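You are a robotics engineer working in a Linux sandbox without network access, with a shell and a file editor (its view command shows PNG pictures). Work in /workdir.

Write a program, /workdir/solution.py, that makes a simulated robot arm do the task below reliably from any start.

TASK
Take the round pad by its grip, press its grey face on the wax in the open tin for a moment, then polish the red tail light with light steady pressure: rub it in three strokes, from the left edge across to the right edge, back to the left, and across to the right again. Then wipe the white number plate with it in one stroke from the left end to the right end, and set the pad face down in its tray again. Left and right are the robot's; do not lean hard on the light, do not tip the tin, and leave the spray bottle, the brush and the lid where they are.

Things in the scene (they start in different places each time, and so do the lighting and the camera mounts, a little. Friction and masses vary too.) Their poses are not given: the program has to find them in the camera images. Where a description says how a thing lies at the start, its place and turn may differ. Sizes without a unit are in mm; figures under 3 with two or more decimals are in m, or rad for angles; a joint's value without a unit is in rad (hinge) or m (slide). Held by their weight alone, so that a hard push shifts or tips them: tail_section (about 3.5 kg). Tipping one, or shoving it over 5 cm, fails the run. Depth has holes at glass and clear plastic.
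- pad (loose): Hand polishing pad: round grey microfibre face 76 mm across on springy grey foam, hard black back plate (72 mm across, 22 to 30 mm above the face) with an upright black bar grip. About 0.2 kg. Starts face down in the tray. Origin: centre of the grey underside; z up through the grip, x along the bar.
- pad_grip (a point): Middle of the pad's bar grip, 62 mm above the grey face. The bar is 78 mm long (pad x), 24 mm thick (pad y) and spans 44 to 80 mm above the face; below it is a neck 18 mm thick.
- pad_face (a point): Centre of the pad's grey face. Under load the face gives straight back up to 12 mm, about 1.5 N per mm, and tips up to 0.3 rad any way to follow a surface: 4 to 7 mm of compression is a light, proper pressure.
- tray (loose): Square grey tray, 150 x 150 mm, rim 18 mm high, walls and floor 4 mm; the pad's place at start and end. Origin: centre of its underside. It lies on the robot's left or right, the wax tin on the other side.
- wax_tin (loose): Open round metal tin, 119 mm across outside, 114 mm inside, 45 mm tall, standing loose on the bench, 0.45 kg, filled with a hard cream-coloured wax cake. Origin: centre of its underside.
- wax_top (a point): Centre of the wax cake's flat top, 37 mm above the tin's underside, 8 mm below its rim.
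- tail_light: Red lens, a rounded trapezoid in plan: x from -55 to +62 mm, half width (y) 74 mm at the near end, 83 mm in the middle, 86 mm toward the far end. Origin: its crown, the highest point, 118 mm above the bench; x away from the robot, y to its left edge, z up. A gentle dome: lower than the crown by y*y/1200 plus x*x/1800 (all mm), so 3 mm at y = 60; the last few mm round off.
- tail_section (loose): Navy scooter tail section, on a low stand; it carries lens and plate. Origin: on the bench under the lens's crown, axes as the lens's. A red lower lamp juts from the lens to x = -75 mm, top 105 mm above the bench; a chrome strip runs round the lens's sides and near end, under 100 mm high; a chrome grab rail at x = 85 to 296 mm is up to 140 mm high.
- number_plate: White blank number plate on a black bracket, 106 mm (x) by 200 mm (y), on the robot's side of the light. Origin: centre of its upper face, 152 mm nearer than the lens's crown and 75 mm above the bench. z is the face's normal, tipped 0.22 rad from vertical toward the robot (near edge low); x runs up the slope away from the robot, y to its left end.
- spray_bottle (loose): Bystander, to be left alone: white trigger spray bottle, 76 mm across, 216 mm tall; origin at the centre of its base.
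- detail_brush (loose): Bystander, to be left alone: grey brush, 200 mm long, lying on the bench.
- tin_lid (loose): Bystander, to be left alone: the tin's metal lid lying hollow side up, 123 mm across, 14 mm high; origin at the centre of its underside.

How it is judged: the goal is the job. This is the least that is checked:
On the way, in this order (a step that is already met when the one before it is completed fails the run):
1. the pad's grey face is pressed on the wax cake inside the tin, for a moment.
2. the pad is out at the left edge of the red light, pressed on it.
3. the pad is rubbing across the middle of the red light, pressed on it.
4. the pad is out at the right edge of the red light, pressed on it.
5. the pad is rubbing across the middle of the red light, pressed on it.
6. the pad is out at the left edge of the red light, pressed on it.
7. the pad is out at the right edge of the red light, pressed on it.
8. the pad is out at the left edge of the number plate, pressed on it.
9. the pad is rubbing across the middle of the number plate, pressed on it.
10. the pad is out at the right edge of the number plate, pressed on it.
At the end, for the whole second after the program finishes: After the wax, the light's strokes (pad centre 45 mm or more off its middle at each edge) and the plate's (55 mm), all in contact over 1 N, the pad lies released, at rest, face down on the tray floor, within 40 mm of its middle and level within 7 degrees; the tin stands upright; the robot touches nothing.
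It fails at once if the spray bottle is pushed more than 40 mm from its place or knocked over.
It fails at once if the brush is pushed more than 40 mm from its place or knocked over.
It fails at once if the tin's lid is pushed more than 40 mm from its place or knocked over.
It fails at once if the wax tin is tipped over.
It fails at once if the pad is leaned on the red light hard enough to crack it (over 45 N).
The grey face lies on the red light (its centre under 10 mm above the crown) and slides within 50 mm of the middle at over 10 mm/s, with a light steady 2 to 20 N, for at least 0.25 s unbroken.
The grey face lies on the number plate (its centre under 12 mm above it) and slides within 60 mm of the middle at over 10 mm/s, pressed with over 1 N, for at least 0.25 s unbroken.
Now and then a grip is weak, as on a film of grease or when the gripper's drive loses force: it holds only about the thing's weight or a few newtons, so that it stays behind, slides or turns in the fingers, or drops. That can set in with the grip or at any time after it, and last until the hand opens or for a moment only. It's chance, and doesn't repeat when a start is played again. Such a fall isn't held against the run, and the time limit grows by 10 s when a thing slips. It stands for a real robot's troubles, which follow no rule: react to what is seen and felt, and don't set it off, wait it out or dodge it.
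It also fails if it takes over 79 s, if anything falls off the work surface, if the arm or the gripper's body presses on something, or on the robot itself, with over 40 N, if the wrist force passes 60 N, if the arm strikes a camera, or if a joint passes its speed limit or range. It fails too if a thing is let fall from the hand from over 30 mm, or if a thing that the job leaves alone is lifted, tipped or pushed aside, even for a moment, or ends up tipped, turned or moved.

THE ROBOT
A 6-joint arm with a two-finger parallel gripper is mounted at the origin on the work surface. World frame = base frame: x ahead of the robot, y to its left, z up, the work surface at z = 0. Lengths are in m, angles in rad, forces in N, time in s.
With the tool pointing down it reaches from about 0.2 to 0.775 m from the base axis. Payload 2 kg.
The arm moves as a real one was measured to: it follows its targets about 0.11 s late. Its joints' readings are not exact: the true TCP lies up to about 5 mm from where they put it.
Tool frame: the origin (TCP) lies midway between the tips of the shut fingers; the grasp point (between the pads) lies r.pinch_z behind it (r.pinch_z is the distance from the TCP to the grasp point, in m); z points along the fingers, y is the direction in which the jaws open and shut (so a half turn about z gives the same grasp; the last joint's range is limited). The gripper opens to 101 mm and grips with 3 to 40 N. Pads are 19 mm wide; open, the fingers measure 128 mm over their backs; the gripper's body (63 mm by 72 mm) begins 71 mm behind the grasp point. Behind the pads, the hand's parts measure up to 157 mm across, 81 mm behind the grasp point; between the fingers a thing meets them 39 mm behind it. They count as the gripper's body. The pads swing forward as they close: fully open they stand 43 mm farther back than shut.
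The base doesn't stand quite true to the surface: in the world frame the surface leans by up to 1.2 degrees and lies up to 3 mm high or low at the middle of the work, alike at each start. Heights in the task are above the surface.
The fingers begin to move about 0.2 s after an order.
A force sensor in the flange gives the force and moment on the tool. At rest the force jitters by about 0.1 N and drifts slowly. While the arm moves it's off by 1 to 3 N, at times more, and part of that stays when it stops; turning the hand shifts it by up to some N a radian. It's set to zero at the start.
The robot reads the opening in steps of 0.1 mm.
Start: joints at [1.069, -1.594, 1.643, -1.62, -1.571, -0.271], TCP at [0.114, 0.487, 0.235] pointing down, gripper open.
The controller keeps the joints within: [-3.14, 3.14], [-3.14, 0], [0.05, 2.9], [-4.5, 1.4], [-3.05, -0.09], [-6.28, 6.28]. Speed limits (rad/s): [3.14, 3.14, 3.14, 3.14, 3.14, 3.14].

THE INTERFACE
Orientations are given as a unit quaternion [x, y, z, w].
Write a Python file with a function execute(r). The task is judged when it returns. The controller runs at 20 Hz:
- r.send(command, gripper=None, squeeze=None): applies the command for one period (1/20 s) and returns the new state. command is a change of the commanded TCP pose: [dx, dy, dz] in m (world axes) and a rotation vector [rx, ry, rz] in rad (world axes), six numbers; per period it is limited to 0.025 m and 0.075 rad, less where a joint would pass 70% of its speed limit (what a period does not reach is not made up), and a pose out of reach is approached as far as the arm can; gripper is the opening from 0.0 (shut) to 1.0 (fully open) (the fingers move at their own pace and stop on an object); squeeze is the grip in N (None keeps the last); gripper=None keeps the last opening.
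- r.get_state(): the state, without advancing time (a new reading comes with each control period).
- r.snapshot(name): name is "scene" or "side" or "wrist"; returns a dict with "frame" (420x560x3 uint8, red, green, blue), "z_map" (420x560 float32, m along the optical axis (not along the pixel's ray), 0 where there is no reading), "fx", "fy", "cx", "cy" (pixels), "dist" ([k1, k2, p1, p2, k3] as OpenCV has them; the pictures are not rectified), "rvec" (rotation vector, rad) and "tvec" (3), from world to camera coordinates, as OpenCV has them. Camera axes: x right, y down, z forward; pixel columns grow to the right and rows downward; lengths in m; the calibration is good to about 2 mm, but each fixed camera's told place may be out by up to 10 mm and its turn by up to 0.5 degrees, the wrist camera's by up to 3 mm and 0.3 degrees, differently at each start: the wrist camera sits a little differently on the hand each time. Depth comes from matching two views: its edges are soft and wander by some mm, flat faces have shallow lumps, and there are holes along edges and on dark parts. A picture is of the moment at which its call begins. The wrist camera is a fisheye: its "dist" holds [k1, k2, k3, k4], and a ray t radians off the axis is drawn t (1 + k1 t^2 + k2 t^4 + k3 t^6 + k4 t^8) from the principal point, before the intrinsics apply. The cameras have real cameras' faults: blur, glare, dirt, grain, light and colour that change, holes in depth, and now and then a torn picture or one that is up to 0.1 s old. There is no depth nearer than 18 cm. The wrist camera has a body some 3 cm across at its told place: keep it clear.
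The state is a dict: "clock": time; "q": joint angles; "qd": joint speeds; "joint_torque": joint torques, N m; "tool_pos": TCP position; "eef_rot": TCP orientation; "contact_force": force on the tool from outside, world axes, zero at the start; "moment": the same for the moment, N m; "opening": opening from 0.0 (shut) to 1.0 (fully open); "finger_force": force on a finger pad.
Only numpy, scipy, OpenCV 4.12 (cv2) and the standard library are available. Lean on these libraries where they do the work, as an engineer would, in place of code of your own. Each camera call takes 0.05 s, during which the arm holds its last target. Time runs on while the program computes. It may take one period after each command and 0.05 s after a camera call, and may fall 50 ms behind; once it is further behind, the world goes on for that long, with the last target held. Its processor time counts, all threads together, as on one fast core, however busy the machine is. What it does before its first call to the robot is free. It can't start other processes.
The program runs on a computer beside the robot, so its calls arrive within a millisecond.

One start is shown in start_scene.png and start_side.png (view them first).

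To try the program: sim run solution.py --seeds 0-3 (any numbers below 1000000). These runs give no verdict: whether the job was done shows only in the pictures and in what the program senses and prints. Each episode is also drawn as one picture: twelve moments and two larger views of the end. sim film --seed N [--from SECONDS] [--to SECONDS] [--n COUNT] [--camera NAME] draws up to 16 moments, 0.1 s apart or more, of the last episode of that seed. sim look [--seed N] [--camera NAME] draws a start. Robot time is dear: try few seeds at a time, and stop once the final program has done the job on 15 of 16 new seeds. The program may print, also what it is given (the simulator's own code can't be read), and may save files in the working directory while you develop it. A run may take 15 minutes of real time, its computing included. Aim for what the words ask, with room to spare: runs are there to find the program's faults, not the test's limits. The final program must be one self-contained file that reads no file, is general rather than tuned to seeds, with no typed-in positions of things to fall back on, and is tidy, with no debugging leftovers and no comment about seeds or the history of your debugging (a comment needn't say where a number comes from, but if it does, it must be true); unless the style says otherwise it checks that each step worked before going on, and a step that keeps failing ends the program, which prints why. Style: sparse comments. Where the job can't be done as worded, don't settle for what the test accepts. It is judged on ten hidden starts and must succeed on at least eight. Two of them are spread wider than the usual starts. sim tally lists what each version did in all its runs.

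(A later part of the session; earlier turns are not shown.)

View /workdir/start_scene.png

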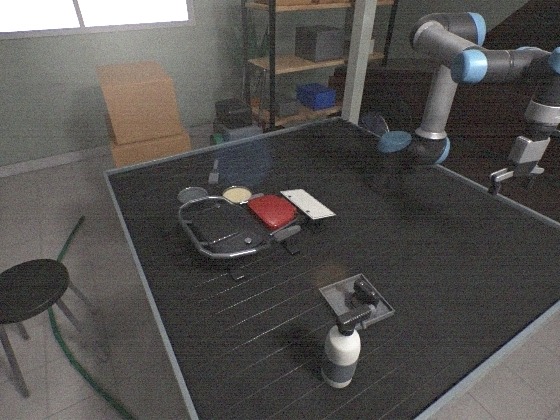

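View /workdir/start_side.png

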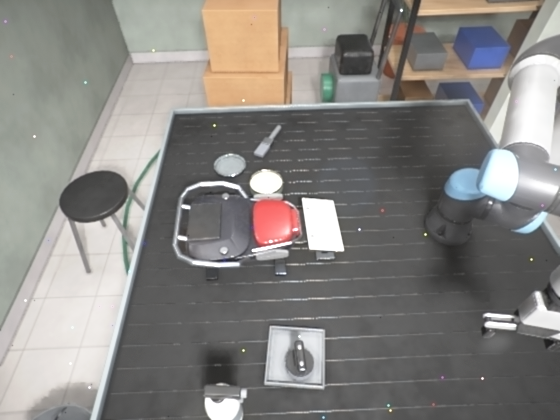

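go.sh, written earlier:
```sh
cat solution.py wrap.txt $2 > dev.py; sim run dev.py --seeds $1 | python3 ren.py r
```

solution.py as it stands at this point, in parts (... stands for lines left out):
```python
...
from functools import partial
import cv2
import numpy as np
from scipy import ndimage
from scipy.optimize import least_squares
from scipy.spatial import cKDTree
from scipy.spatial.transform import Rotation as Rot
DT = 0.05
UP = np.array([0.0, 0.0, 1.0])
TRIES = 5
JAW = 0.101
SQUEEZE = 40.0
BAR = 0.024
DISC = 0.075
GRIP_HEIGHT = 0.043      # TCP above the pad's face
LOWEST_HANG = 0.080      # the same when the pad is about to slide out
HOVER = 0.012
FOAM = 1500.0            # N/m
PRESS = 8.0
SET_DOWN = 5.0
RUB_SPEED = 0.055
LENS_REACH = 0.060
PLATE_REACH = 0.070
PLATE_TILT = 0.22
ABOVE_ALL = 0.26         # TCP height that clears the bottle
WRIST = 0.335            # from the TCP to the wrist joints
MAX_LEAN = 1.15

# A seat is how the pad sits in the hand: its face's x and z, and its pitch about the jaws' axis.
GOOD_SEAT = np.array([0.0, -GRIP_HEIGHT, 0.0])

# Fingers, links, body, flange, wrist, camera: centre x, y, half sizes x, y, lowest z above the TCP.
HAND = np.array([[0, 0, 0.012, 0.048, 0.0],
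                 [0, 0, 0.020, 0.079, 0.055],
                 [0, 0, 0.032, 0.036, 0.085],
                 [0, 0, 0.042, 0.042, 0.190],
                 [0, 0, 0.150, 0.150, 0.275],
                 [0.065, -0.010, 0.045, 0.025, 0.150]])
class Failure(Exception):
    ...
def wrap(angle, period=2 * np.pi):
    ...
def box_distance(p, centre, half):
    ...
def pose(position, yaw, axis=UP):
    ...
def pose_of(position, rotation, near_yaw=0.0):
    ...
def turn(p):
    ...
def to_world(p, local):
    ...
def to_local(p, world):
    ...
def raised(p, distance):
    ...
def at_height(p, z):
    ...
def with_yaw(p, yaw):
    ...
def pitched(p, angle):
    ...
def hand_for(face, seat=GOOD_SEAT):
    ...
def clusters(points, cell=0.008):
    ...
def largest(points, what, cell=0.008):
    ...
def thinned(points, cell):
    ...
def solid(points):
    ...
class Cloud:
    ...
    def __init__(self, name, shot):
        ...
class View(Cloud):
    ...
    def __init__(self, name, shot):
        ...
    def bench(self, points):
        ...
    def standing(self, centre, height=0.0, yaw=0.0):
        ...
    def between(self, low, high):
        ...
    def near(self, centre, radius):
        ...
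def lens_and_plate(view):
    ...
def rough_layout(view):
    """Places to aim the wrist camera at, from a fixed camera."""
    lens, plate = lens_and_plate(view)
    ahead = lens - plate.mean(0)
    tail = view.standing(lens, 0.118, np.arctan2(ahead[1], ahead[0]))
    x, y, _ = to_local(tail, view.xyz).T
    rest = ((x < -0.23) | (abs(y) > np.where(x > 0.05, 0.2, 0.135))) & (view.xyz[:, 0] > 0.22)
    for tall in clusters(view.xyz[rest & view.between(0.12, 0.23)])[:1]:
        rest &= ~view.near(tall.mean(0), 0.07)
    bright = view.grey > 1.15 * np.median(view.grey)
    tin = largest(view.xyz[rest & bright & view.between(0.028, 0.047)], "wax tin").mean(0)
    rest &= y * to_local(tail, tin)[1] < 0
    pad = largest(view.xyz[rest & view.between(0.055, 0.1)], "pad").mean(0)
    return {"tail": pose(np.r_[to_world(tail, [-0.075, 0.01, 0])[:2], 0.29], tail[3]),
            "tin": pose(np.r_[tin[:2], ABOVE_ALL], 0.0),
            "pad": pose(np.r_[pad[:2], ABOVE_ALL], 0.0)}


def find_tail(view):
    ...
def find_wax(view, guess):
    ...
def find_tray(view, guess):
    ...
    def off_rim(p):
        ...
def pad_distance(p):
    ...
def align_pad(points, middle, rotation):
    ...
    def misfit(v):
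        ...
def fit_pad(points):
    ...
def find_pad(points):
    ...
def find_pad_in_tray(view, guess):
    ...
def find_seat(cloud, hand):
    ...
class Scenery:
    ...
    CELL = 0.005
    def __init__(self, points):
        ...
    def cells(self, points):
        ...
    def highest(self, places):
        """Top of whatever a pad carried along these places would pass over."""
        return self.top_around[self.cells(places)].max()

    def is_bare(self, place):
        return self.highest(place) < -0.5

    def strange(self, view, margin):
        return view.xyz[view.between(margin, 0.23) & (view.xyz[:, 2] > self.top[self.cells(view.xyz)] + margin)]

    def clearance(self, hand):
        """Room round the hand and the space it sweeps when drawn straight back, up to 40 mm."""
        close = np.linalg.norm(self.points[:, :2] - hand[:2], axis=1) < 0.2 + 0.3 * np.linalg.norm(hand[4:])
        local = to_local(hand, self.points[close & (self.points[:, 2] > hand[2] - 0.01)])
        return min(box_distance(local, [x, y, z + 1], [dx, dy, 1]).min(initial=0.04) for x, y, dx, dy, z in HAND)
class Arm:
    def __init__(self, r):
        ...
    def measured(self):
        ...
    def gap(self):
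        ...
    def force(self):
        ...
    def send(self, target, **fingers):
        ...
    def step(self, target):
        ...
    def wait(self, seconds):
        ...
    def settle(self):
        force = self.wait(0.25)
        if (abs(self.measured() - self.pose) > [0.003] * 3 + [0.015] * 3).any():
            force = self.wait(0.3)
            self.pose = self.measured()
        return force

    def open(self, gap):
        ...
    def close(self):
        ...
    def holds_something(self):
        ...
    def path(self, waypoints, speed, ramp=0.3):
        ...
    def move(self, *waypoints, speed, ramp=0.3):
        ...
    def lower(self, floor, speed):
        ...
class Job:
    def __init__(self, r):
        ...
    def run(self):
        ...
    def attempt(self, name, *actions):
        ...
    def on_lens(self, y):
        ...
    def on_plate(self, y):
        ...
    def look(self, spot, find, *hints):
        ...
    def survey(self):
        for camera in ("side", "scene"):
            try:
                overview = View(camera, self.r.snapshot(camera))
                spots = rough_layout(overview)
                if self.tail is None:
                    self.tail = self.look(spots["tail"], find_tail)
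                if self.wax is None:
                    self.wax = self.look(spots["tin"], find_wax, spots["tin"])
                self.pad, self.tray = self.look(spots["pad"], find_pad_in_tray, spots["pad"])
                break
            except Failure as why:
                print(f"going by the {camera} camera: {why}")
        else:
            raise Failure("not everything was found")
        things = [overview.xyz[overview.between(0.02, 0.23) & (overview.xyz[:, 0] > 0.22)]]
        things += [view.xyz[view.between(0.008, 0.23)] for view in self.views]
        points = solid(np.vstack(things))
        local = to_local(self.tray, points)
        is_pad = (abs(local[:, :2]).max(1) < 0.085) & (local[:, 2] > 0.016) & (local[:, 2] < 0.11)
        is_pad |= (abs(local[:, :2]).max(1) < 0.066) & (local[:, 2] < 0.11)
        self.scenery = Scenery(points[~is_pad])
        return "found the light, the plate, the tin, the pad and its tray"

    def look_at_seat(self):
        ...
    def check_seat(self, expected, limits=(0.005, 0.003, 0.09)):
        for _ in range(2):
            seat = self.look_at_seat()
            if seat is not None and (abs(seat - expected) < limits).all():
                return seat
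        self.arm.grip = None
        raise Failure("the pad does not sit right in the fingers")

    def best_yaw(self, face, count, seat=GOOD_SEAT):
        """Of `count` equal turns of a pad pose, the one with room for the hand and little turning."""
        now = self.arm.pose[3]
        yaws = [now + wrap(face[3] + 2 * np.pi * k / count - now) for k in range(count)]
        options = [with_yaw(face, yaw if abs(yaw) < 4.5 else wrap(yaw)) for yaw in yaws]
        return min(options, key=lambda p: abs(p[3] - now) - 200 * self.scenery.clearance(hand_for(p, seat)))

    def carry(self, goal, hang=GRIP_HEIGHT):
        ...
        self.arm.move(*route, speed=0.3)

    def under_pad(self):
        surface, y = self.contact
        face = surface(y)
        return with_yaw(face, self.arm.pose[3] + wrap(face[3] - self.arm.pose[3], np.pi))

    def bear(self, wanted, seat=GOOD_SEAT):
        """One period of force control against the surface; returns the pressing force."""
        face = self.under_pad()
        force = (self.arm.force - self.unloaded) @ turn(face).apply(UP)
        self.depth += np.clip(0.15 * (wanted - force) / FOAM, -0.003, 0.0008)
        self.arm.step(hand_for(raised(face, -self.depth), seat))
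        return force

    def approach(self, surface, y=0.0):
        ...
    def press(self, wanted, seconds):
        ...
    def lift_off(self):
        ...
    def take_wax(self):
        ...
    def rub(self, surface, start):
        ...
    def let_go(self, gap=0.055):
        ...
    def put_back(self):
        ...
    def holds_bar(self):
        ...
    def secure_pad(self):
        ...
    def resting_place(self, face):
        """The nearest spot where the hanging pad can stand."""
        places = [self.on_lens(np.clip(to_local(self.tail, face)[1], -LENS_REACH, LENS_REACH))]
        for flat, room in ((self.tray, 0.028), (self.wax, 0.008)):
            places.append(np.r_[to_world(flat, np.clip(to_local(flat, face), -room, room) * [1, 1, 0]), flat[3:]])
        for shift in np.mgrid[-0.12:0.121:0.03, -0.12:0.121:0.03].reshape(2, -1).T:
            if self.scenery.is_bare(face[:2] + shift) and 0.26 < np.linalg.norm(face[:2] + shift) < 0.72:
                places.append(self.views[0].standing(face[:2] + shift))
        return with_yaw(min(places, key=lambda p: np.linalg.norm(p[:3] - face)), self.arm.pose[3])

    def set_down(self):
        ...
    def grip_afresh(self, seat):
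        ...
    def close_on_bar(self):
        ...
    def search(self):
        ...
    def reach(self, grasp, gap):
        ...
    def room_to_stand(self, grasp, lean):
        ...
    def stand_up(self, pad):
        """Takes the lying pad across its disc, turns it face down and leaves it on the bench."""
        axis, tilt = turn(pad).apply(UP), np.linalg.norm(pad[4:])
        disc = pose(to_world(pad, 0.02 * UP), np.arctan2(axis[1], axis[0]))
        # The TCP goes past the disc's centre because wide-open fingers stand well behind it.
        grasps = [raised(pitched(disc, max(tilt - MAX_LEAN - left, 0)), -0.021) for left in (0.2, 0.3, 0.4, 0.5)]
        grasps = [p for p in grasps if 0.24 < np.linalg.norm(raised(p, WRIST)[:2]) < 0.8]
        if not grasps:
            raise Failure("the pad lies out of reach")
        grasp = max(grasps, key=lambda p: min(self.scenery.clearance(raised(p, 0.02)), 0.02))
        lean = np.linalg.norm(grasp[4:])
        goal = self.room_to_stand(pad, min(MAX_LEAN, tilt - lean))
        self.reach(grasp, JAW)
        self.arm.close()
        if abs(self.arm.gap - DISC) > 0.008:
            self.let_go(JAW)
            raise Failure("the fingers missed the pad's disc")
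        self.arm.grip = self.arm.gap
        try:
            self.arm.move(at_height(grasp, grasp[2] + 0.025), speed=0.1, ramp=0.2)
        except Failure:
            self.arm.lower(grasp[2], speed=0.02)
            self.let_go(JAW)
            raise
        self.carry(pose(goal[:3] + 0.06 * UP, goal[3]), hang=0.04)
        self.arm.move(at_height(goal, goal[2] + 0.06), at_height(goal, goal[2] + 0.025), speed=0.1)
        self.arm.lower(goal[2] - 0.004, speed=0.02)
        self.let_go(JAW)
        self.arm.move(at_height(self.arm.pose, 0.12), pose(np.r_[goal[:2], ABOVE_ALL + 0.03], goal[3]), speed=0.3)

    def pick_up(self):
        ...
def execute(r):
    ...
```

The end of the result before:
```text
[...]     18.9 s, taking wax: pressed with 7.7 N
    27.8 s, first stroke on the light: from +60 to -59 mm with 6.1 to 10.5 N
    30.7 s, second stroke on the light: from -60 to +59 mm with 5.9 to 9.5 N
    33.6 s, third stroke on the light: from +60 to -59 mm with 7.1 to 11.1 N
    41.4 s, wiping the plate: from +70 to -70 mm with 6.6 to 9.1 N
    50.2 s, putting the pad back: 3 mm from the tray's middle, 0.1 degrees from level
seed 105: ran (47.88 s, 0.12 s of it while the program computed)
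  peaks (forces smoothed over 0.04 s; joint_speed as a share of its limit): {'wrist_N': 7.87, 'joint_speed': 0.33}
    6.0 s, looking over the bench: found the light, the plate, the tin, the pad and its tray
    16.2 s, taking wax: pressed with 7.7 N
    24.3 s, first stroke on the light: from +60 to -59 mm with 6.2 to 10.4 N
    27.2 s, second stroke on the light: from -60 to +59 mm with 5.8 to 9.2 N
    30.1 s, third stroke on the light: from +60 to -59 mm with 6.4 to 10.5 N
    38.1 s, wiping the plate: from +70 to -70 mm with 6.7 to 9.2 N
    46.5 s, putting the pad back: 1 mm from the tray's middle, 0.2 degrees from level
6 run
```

```bash
cd /workdir; python3 - <<'E'
s=open('solution.py').read()
def rep(a,b):
    global s
    assert s.count(a)==1,a
    s=s.replace(a,b)
rep("self.room_to_stand(pad,","self.room_to_stand(grasp,")
rep("disc = pose(to_world(pad, 0.02 * UP), np.arctan2(axis[1], axis[0]))","disc = self.best_yaw(pose(to_world(pad, 0.02 * UP), np.arctan2(axis[1], axis[0])), 1)")
rep("count, seat=GOOD_SEAT)","count)"); rep("hand_for(p, seat)","hand_for(p)")
rep("wanted, seat=GOOD_SEAT)","wanted)"); rep("-self.depth), seat))","-self.depth)))")
rep("""        force = self.wait(0.25)
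        if (abs""","""        \"\"\"Lets the arm catch up, and adopts its pose if the target was out of reach.\"\"\"
        self.wait(0.25)
        if (abs""")
rep("""            force = self.wait(0.3)
            self.pose = self.measured()
        return force
""","""            self.wait(0.3)
            self.pose = self.measured()
""")
rep("        places = [self.on_lens(np.clip(to_local(self.tail, face)[1], -LENS_REACH, LENS_REACH))]\n",
"""        y = to_local(self.tail, face)[1]
        places = [self.on_lens(np.clip(y, -LENS_REACH, LENS_REACH)),
                  self.on_plate(np.clip(y, -PLATE_REACH, PLATE_REACH))]
""")
rep("""        for camera in ("side", "scene"):
            try:
""","""        for camera in ("side", "scene", "wrist"):
            try:
                if camera == "wrist":
                    self.arm.move(LOOKOUT, speed=0.4)
                    self.arm.settle()
""")
rep("MAX_LEAN = 1.15\n","MAX_LEAN = 1.15\nLOOKOUT = np.array([0.52, 0.0, 0.43, 0.0, 0.0, -0.18])      # hand pose that overlooks the bench\n")
rep('''Places to aim the wrist camera at, from a fixed camera.''','''Hand poses for a close look at each thing, from a view of the whole bench.''')
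rep("    def strange(self, view, margin):\n","    def strange(self, view, margin):\n        \"\"\"Points of the view that stand out above the known scenery.\"\"\"\n")
open('solution.py','w').write(s)
E
cat > inj4.txt <<'E'
_S=dict(t=[],n=0,l=0,r=0)
_rl=rough_layout
def rough_layout(v):
    o=_rl(v); _S['r']+=1; print('  layout',{k:x[[0,1,3]].round(3) for k,x in o.items()})
    if _S['r']<3: raise Failure('forced')
    return o
_press=Job.press
def _p(self,w,sec):
    o=_press(self,w,sec); print('  touch',round(1000*(self.depth-o/FOAM),1),self.seat.round(4))
    if self.contact[0]==self.on_plate and not _S['n']: _S['n']=1; _S['t']=[self.arm.state['clock']+.7]
    return o
Job.press=_p
_lo=Job.lift_off
def _l(self):
    if self.contact and self.contact[0]==self.on_plate and not _S['l']: _S['l']=1; _S['t']=[self.arm.state['clock']+.1]
    _lo(self)
Job.lift_off=_l
def _inject(s,k):
    if _S['t'] and s.r.get_state()['clock']>_S['t'][0]:
        _S['t']=[]; print('  INJECT weak'); return dict(gripper=0.,squeeze=3.)
    return k
E
sh go.sh 4,19 inj4.txt | grep -v drawn; sh go.sh 7 inj2.txt| grep -v drawn
```

```text
seed 4: ran (53.58 s, 0.12 s of it while the program computed)
  peaks (forces smoothed over 0.04 s; joint_speed as a share of its limit): {'wrist_N': 8.96, 'joint_speed': 0.39}
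  printed:
      layout {'tail': array([ 0.565, -0.044, -0.163]), 'tin': array([0.459, 0.251, 0.   ]), 'pad': array([ 0.593, -0.31 ,  0.   ])}
    going by the side camera: forced
      layout {'tail': array([ 0.57 , -0.038, -0.111]), 'tin': array([0.46 , 0.255, 0.   ]), 'pad': array([ 0.59 , -0.313,  0.   ])}
    going by the scene camera: forced
      layout {'tail': array([ 0.564, -0.047, -0.164]), 'tin': array([0.458, 0.252, 0.   ]), 'pad': array([ 0.594, -0.305,  0.   ])}
    6.8 s, looking over the bench: found the light, the plate, the tin, the pad and its tray
      touch -0.4 [ 0.004  -0.0435  0.0104]
    17.7 s, taking wax: pressed with 7.8 N
      touch 2.9 [ 0.004  -0.0435  0.0104]
    25.8 s, first stroke on the light: from +60 to -59 mm with 6.2 to 10.9 N
      touch 0.8 [ 0.004  -0.0435  0.0104]
    28.7 s, second stroke on the light: from -60 to +59 mm with 5.3 to 10.0 N
      touch 3.3 [ 0.004  -0.0435  0.0104]
    31.6 s, third stroke on the light: from +60 to -59 mm with 6.7 to 11.4 N
      touch 1.6 [ 0.004  -0.0435  0.0104]
      INJECT weak
    37.6 s, wiping the plate failed: the grip gave way
      touch 0.1 [-0.0015 -0.0437  0.0074]
    41.8 s, wiping the plate: from +42 to -70 mm with 7.2 to 9.1 N
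      INJECT weak
    42.2 s, putting the pad back failed: the grip gave way
      touch -0.1 [ 0.     -0.043  -0.0383]
    52.2 s, putting the pad back: 5 mm from the tray's middle, 0.3 degrees from level
seed 19: ran (53.53 s, 0.17 s of it while the program computed)
  peaks (forces smoothed over 0.04 s; joint_speed as a share of its limit): {'wrist_N': 8.48, 'joint_speed': 0.32}
  printed:
      layout {'tail': array([ 0.587, -0.019, -0.172]), 'tin': array([ 0.539, -0.311,  0.   ]), 'pad': array([0.501, 0.342, 0.   ])}
    going by the side camera: forced
      layout {'tail': array([ 0.585, -0.015, -0.139]), 'tin': array([ 0.526, -0.311,  0.   ]), 'pad': array([0.477, 0.343, 0.   ])}
    going by the scene camera: forced
      layout {'tail': array([ 0.576, -0.029, -0.176]), 'tin': array([ 0.531, -0.314,  0.   ]), 'pad': array([0.49 , 0.329, 0.   ])}
    7.0 s, looking over the bench: found the light, the plate, the tin, the pad and its tray
      touch -1.0 [ 0.0012 -0.0434  0.0183]
    17.1 s, taking wax: pressed with 8.1 N
      touch 3.1 [ 0.0012 -0.0434  0.0183]
    25.2 s, first stroke on the light: from +60 to -59 mm with 5.4 to 10.0 N
      touch 0.7 [ 0.0012 -0.0434  0.0183]
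    28.1 s, second stroke on the light: from -60 to +59 mm with 5.5 to 9.4 N
      touch 2.7 [ 0.0012 -0.0434  0.0183]
    31.0 s, third stroke on the light: from +60 to -59 mm with 6.2 to 10.0 N
      touch -0.4 [ 0.0012 -0.0434  0.0183]
      INJECT weak
    36.8 s, wiping the plate failed: the grip gave way
      touch -0.1 [-0.0013 -0.0429 -0.0115]
    41.0 s, wiping the plate: from +42 to -70 mm with 6.9 to 9.2 N
      INJECT weak
    41.4 s, putting the pad back failed: the grip gave way
      touch 0.6 [-0.0003 -0.0423 -0.0375]
    52.1 s, putting the pad back: 4 mm from the tray's middle, 0.4 degrees from level
2 run
seed 7: ran (70.61 s, 0.36 s of it while the program computed)
  peaks (forces smoothed over 0.04 s; joint_speed as a share of its limit): {'wrist_N': 11.21, 'joint_speed': 0.33}
  printed:
      fit 2708 [ 0.408 -0.351  0.002  0.178 -0.004  0.005]
    5.5 s, looking over the bench: found the light, the plate, the tin, the pad and its tray
    15.7 s, taking wax: pressed with 7.8 N
      INJECT 17.7
    18.2 s, first stroke on the light failed: the grip gave way
      fit 3138 [ 0.656  0.218  0.039  3.01  -1.995  0.315]
      fit 2368 [ 0.335 -0.177 -0.003 -0.383  0.     0.013]
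    46.9 s, first stroke on the light: from +60 to -59 mm with 6.2 to 10.3 N
    49.8 s, second stroke on the light: from -60 to +59 mm with 6.0 to 9.6 N
    52.7 s, third stroke on the light: from +60 to -59 mm with 6.6 to 11.6 N
    60.7 s, wiping the plate: from +70 to -70 mm with 6.8 to 9.9 N
      fit 2714 [ 0.409 -0.349  0.002 -0.115 -0.001  0.012]
    69.2 s, putting the pad back: 5 mm from the tray's middle, 0.1 degrees from level
1 run
```

```bash
cd /workdir; for r in 2000-2003 2004-2007 2008-2011 2012-2015; do sim run solution.py --seeds $r; done > final.log 2>&1; grep -v -e printed -e "looking over the bench:" final.log | sed 's/ (forces smoothed.*limit)//'
```

```text
seed 2000: ran (46.86 s, 0.11 s of it while the program computed)
  peaks: {'wrist_N': 8.66, 'joint_speed': 0.34}
    15.3 s, taking wax: pressed with 7.9 N
    23.7 s, first stroke on the light: from +60 to -59 mm with 6.7 to 10.3 N
    26.6 s, second stroke on the light: from -60 to +59 mm with 5.6 to 9.0 N
    29.5 s, third stroke on the light: from +60 to -59 mm with 6.7 to 10.3 N
    37.2 s, wiping the plate: from +70 to -70 mm with 6.4 to 9.4 N
    45.5 s, putting the pad back: 1 mm from the tray's middle, 0.3 degrees from level
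seed 2001: ran (46.54 s, 0.09 s of it while the program computed)
  peaks: {'wrist_N': 7.59, 'joint_speed': 0.36}
    15.9 s, taking wax: pressed with 7.8 N
    23.6 s, first stroke on the light: from +60 to -60 mm with 6.5 to 11.1 N
    26.5 s, second stroke on the light: from -60 to +59 mm with 5.2 to 9.2 N
    29.4 s, third stroke on the light: from +60 to -60 mm with 7.1 to 10.5 N
    37.3 s, wiping the plate: from +70 to -70 mm with 6.8 to 9.1 N
    45.2 s, putting the pad back: 4 mm from the tray's middle, 0.2 degrees from level
seed 2002: ran (47.17 s, 0.12 s of it while the program computed)
  peaks: {'wrist_N': 7.67, 'joint_speed': 0.31}
    15.7 s, taking wax: pressed with 7.5 N
    23.6 s, first stroke on the light: from +60 to -59 mm with 6.1 to 10.5 N
    26.5 s, second stroke on the light: from -60 to +59 mm with 5.6 to 9.0 N
    29.4 s, third stroke on the light: from +60 to -59 mm with 7.4 to 10.2 N
    37.3 s, wiping the plate: from +70 to -70 mm with 6.6 to 9.9 N
    45.8 s, putting the pad back: 3 mm from the tray's middle, 0.2 degrees from level
seed 2003: ran (50.79 s, 0.09 s of it while the program computed)
  peaks: {'wrist_N': 8.11, 'joint_speed': 0.37}
    18.2 s, taking wax: pressed with 8.1 N
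    26.8 s, first stroke on the light: from +60 to -60 mm with 6.3 to 11.0 N
    29.7 s, second stroke on the light: from -60 to +59 mm with 5.5 to 9.3 N
    32.6 s, third stroke on the light: from +60 to -60 mm with 6.8 to 11.0 N
    40.5 s, wiping the plate: from +70 to -70 mm with 6.9 to 9.6 N
    49.4 s, putting the pad back: 3 mm from the tray's middle, 0.3 degrees from level
seed 2000 drawn, picture: /workdir/pics/film_54_2000.png
seed 2001 drawn, picture: /workdir/pics/film_54_2001.png
seed 2002 drawn, picture: /workdir/pics/film_54_2002.png
seed 2003 drawn, picture: /workdir/pics/film_54_2003.png
4 run
seed 2004: ran (50.19 s, 0.09 s of it while the program computed)
  peaks: {'wrist_N': 8.82, 'joint_speed': 0.34}
    18.5 s, taking wax: pressed with 7.5 N
    26.8 s, first stroke on the light: from +60 to -59 mm with 6.8 to 10.5 N
    29.7 s, second stroke on the light: from -60 to +59 mm with 4.7 to 9.4 N
    32.6 s, third stroke on the light: from +60 to -59 mm with 6.9 to 10.5 N
    40.5 s, wiping the plate: from +70 to -70 mm with 6.8 to 9.4 N
    48.8 s, putting the pad back: 5 mm from the tray's middle, 0.1 degrees from level
seed 2005: ran (51.93 s, 0.07 s of it while the program computed)
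  peaks: {'wrist_N': 8.4, 'joint_speed': 0.35}
    18.7 s, taking wax: pressed with 7.7 N
    27.4 s, first stroke on the light: from +60 to -59 mm with 5.9 to 10.9 N
    30.3 s, second stroke on the light: from -60 to +59 mm with 5.6 to 9.4 N
    33.2 s, third stroke on the light: from +60 to -59 mm with 6.8 to 10.6 N
    41.1 s, wiping the plate: from +70 to -70 mm with 6.7 to 9.3 N
    50.6 s, putting the pad back: 1 mm from the tray's middle, 0.5 degrees from level
seed 2006: ran (48.19 s, 0.09 s of it while the program computed)
  peaks: {'wrist_N': 7.57, 'joint_speed': 0.37}
    16.2 s, taking wax: pressed with 7.7 N
    24.5 s, first stroke on the light: from +60 to -59 mm with 6.2 to 10.7 N
    27.4 s, second stroke on the light: from -60 to +59 mm with 4.3 to 9.0 N
    30.3 s, third stroke on the light: from +60 to -59 mm with 6.3 to 10.5 N
    38.2 s, wiping the plate: from +70 to -70 mm with 6.2 to 9.9 N
    46.8 s, putting the pad back: 5 mm from the tray's middle, 0.4 degrees from level
seed 2007: ran (49.68 s, 0.08 s of it while the program computed)
  peaks: {'wrist_N': 7.75, 'joint_speed': 0.4}
    16.8 s, taking wax: pressed with 7.6 N
    25.6 s, first stroke on the light: from +60 to -59 mm with 6.4 to 10.4 N
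    28.5 s, second stroke on the light: from -60 to +59 mm with 5.1 to 9.4 N
    31.4 s, third stroke on the light: from +60 to -59 mm with 6.6 to 10.4 N
    39.3 s, wiping the plate: from +70 to -70 mm with 6.8 to 9.1 N
    48.3 s, putting the pad back: 1 mm from the tray's middle, 0.4 degrees from level
seed 2004 drawn, picture: /workdir/pics/film_58_2004.png
seed 2005 drawn, picture: /workdir/pics/film_58_2005.png
seed 2006 drawn, picture: /workdir/pics/film_58_2006.png
seed 2007 drawn, picture: /workdir/pics/film_58_2007.png
4 run
seed 2008: ran (49.23 s, 0.18 s of it while the program computed)
  peaks: {'wrist_N': 7.79, 'joint_speed': 0.55}
    17.2 s, taking wax: pressed with 7.9 N
    25.2 s, first stroke on the light: from +60 to -59 mm with 6.2 to 10.3 N
    28.1 s, second stroke on the light: from -60 to +59 mm with 5.0 to 9.4 N
    31.0 s, third stroke on the light: from +60 to -59 mm with 5.0 to 10.4 N
    39.0 s, wiping the plate: from +70 to -70 mm with 6.3 to 8.9 N
    47.8 s, putting the pad back: 2 mm from the tray's middle, 0.4 degrees from level
seed 2009: ran (47.88 s, 0.28 s of it while the program computed)
  peaks: {'wrist_N': 9.06, 'joint_speed': 0.44}
    16.3 s, taking wax: pressed with 7.7 N
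    24.2 s, first stroke on the light: from +60 to -59 mm with 6.2 to 10.7 N
    27.1 s, second stroke on the light: from -60 to +59 mm with 5.9 to 8.9 N
    30.0 s, third stroke on the light: from +60 to -59 mm with 6.1 to 10.0 N
    38.1 s, wiping the plate: from +70 to -70 mm with 7.0 to 9.2 N
    46.4 s, putting the pad back: 3 mm from the tray's middle, 0.3 degrees from level
seed 2010: ran (51.07 s, 0.07 s of it while the program computed)
  peaks: {'wrist_N': 8.58, 'joint_speed': 0.38}
    15.6 s, taking wax: pressed with 6.7 N
    24.4 s, first stroke on the light failed: the pad does not sit right in the fingers
    26.9 s, first stroke on the light: from -60 to -59 mm with 7.6 to 7.8 N
    29.8 s, second stroke on the light: from -60 to +59 mm with 5.7 to 9.0 N
    32.7 s, third stroke on the light: from +60 to -59 mm with 6.2 to 10.6 N
    40.6 s, wiping the plate: from +70 to -70 mm with 6.6 to 9.3 N
    49.7 s, putting the pad back: 4 mm from the tray's middle, 0.3 degrees from level
seed 2011: ran (49.9 s, 0.1 s of it while the program computed)
  peaks: {'wrist_N': 7.44, 'joint_speed': 0.35}
    17.4 s, taking wax: pressed with 7.7 N
    26.0 s, first stroke on the light: from +60 to -59 mm with 6.4 to 9.7 N
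    28.9 s, second stroke on the light: from -60 to +59 mm with 5.6 to 9.1 N
    31.8 s, third stroke on the light: from +60 to -59 mm with 6.8 to 9.7 N
    39.9 s, wiping the plate: from +70 to -70 mm with 7.0 to 8.9 N
    48.5 s, putting the pad back: 1 mm from the tray's middle, 0.4 degrees from level
seed 2008 drawn, picture: /workdir/pics/film_62_2008.png
seed 2009 drawn, picture: /workdir/pics/film_62_2009.png
seed 2010 drawn, picture: /workdir/pics/film_62_2010.png
seed 2011 drawn, picture: /workdir/pics/film_62_2011.png
4 run
seed 2012: ran (46.8 s, 0.15 s of it while the program computed)
  peaks: {'wrist_N': 9.41, 'joint_speed': 0.35}
    16.0 s, taking wax: pressed with 7.9 N
    23.6 s, first stroke on the light: from +60 to -59 mm with 6.4 to 10.6 N
    26.5 s, second stroke on the light: from -60 to +59 mm with 4.8 to 9.5 N
    29.4 s, third stroke on the light: from +60 to -59 mm with 7.0 to 10.4 N
    37.2 s, wiping the plate: from +70 to -70 mm with 7.1 to 9.9 N
    45.4 s, putting the pad back: 4 mm from the tray's middle, 0.2 degrees from level
seed 2013: ran (45.81 s, 0.16 s of it while the program computed)
  peaks: {'wrist_N': 8.44, 'joint_speed': 0.39}
    14.6 s, taking wax: pressed with 7.7 N
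    22.6 s, first stroke on the light: from +60 to -59 mm with 6.4 to 11.0 N
    25.5 s, second stroke on the light: from -60 to +59 mm with 5.5 to 9.4 N
    28.4 s, third stroke on the light: from +60 to -59 mm with 6.2 to 11.1 N
    36.2 s, wiping the plate: from +70 to -70 mm with 6.1 to 9.6 N
    44.4 s, putting the pad back: 1 mm from the tray's middle, 0.1 degrees from level
seed 2014: ran (57.9 s, 0.1 s of it while the program computed)
  peaks: {'wrist_N': 8.81, 'joint_speed': 0.45}
    19.2 s, taking wax failed: the pad does not sit right in the fingers
    25.2 s, taking wax: pressed with 7.7 N
    34.1 s, first stroke on the light: from +60 to -59 mm with 6.5 to 10.6 N
    37.0 s, second stroke on the light: from -60 to +59 mm with 5.3 to 9.2 N
    40.0 s, third stroke on the light: from +60 to -59 mm with 6.2 to 10.4 N
    47.9 s, wiping the plate: from +70 to -70 mm with 6.7 to 9.3 N
    56.5 s, putting the pad back: 2 mm from the tray's middle, 0.3 degrees from level
seed 2015: ran (47.64 s, 0.09 s of it while the program computed)
  peaks: {'wrist_N': 8.9, 'joint_speed': 0.35}
    15.7 s, taking wax: pressed with 7.8 N
    24.3 s, first stroke on the light: from +60 to -59 mm with 6.5 to 10.1 N
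    27.2 s, second stroke on the light: from -60 to +59 mm with 4.4 to 9.1 N
    30.1 s, third stroke on the light: from +60 to -59 mm with 6.8 to 11.2 N
    37.8 s, wiping the plate: from +70 to -70 mm with 6.7 to 9.7 N
    46.3 s, putting the pad back: 4 mm from the tray's middle, 0.4 degrees from level
seed 2012 drawn, picture: /workdir/pics/film_66_2012.png
seed 2013 drawn, picture: /workdir/pics/film_66_2013.png
seed 2014 drawn, picture: /workdir/pics/film_66_2014.png
seed 2015 drawn, picture: /workdir/pics/film_66_2015.png
4 run
```

```bash
cd /workdir; cp $(sim film --seed 2010 --from 14.5 --to 41 --n 16 --camera wrist| grep -o '/workdir.*png') a.png
for s in $(seq 2000 2015); do cp $(sim film --seed $s --n 2 --camera side| grep -o '/workdir.*png') keep/e$s.png; done
python3 - <<'E'
import cv2,numpy as np
I=[cv2.imread(f'keep/e{s}.png') for s in range(2000,2016)]; print(I[0].shape)
h,w=I[0].shape[:2]; I=[i[:,:int(h*8/3)] for i in I]; I=[cv2.resize(i,(700,262)) for i in I]; I+=[I[0]*0]*2
cv2.imwrite('m.png',np.vstack([np.hstack(I[i:i+3]) for i in range(0,18,3)]))
E
sim tally | tail -30
```

View /workdir/a.png

View /workdir/m.png

```text
(450, 1200, 3)
versions 1-2: 21 runs
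version 3, rec1.py: 4 runs, on seeds 4-5,10,12; peak wrist force 2 N, highest fall 0 mm, largest shift of a thing to be left alone 0 mm
version 4, dev.py: 2 runs, on seeds 3,9; peak wrist force 8 N, highest fall 0 mm, largest shift of a thing to be left alone 0 mm
version 5, dev.py: 4 runs, on seeds 0,2,6,12; peak wrist force 9 N, highest fall 0 mm, largest shift of a thing to be left alone 0 mm
version 6, dev.py: 3 runs, on seeds 7-8,11; peak wrist force 9 N, highest fall 194 mm, largest shift of a thing to be left alone 0 mm
version 7, dev.py: 2 runs, on seeds 8,11; peak wrist force 9 N, highest fall 69 mm, largest shift of a thing to be left alone 0 mm
version 8, dev.py: 1 runs, on seeds 7; peak wrist force 64 N, highest fall 20 mm, largest shift of a thing to be left alone 0 mm
version 9, dev.py: 3 runs, on seeds 7,13,16; peak wrist force 11 N, highest fall 105 mm, largest shift of a thing to be left alone 0 mm
version 10, dev.py: 1 runs, on seeds 14; peak wrist force 9 N, highest fall 0 mm, largest shift of a thing to be left alone 0 mm
version 11, dev.py: 6 runs, on seeds 100-105; peak wrist force 9 N, highest fall 0 mm, largest shift of a thing to be left alone 0 mm
version 12, dev.py: 2 runs, on seeds 4,19; peak wrist force 9 N, highest fall 0 mm, largest shift of a thing to be left alone 0 mm
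version 13, dev.py: 1 runs, on seeds 7; peak wrist force 11 N, highest fall 35 mm, largest shift of a thing to be left alone 0 mm
version 14, solution.py as it stands: 16 runs, on seeds 2000-2015; peak wrist force 9 N, highest fall 0 mm, largest shift of a thing to be left alone 0 mm
```

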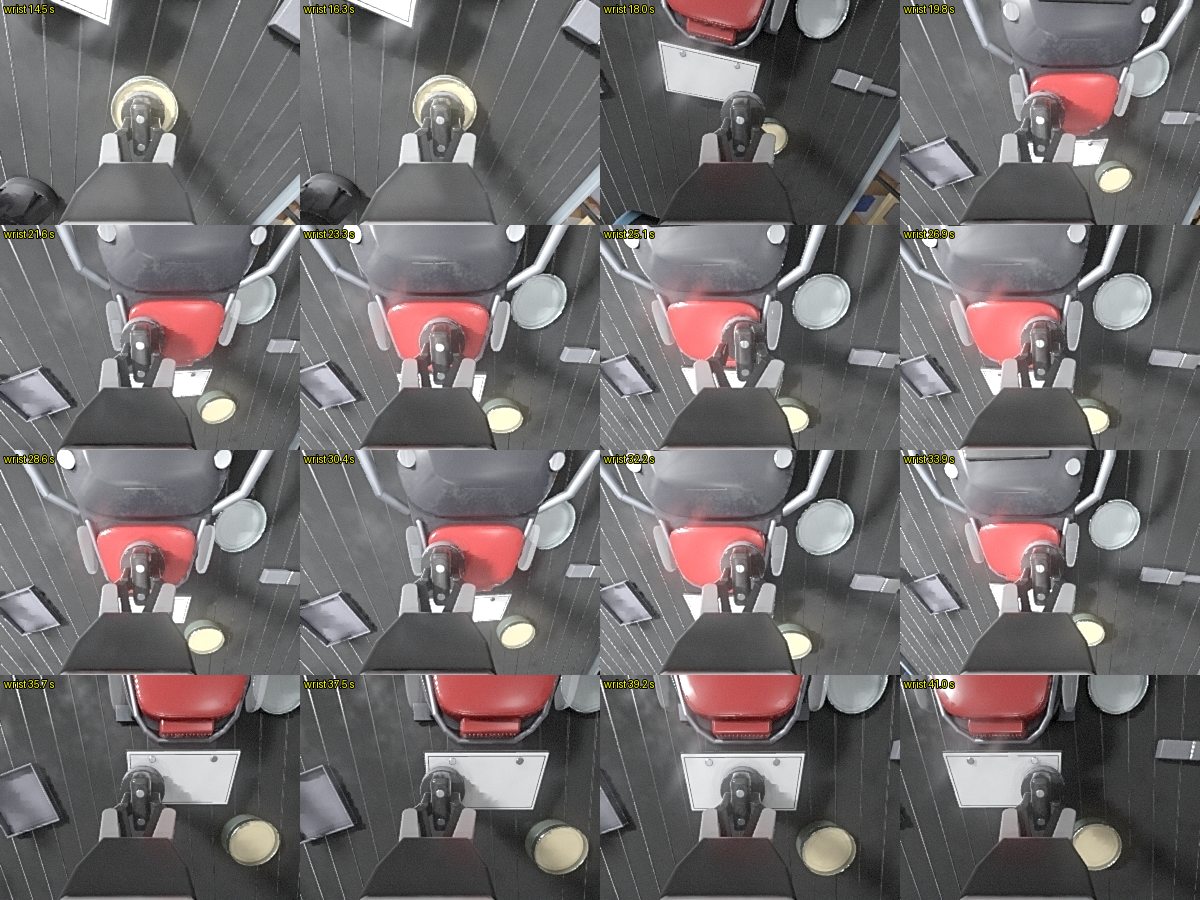

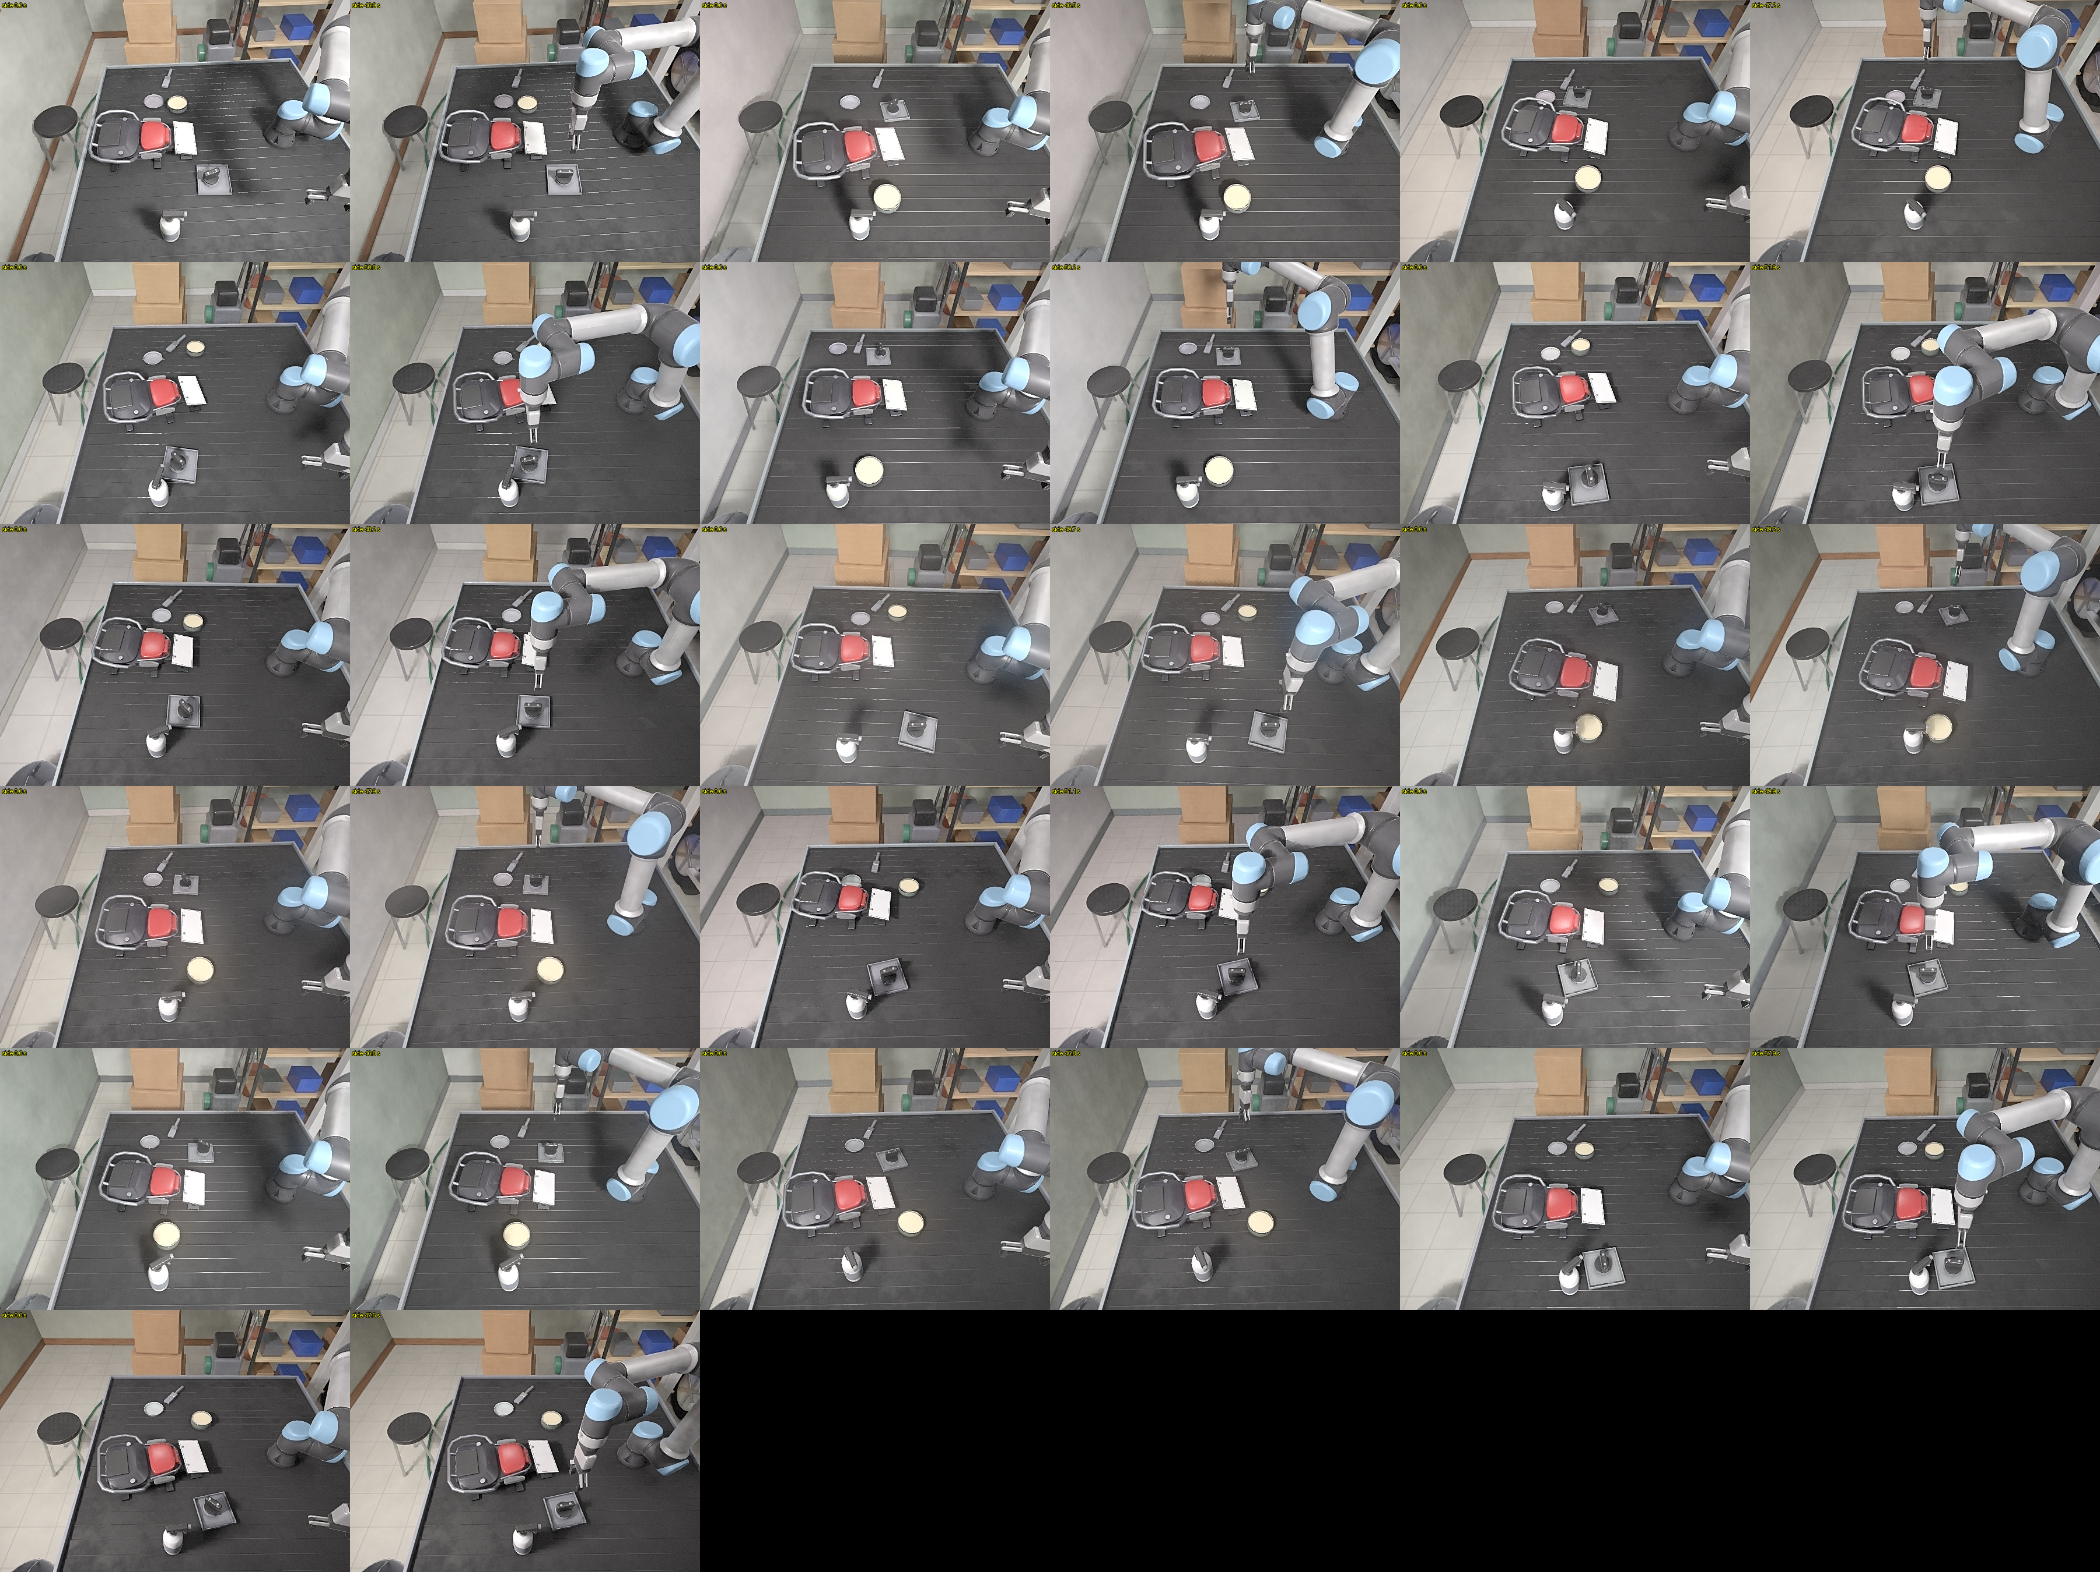

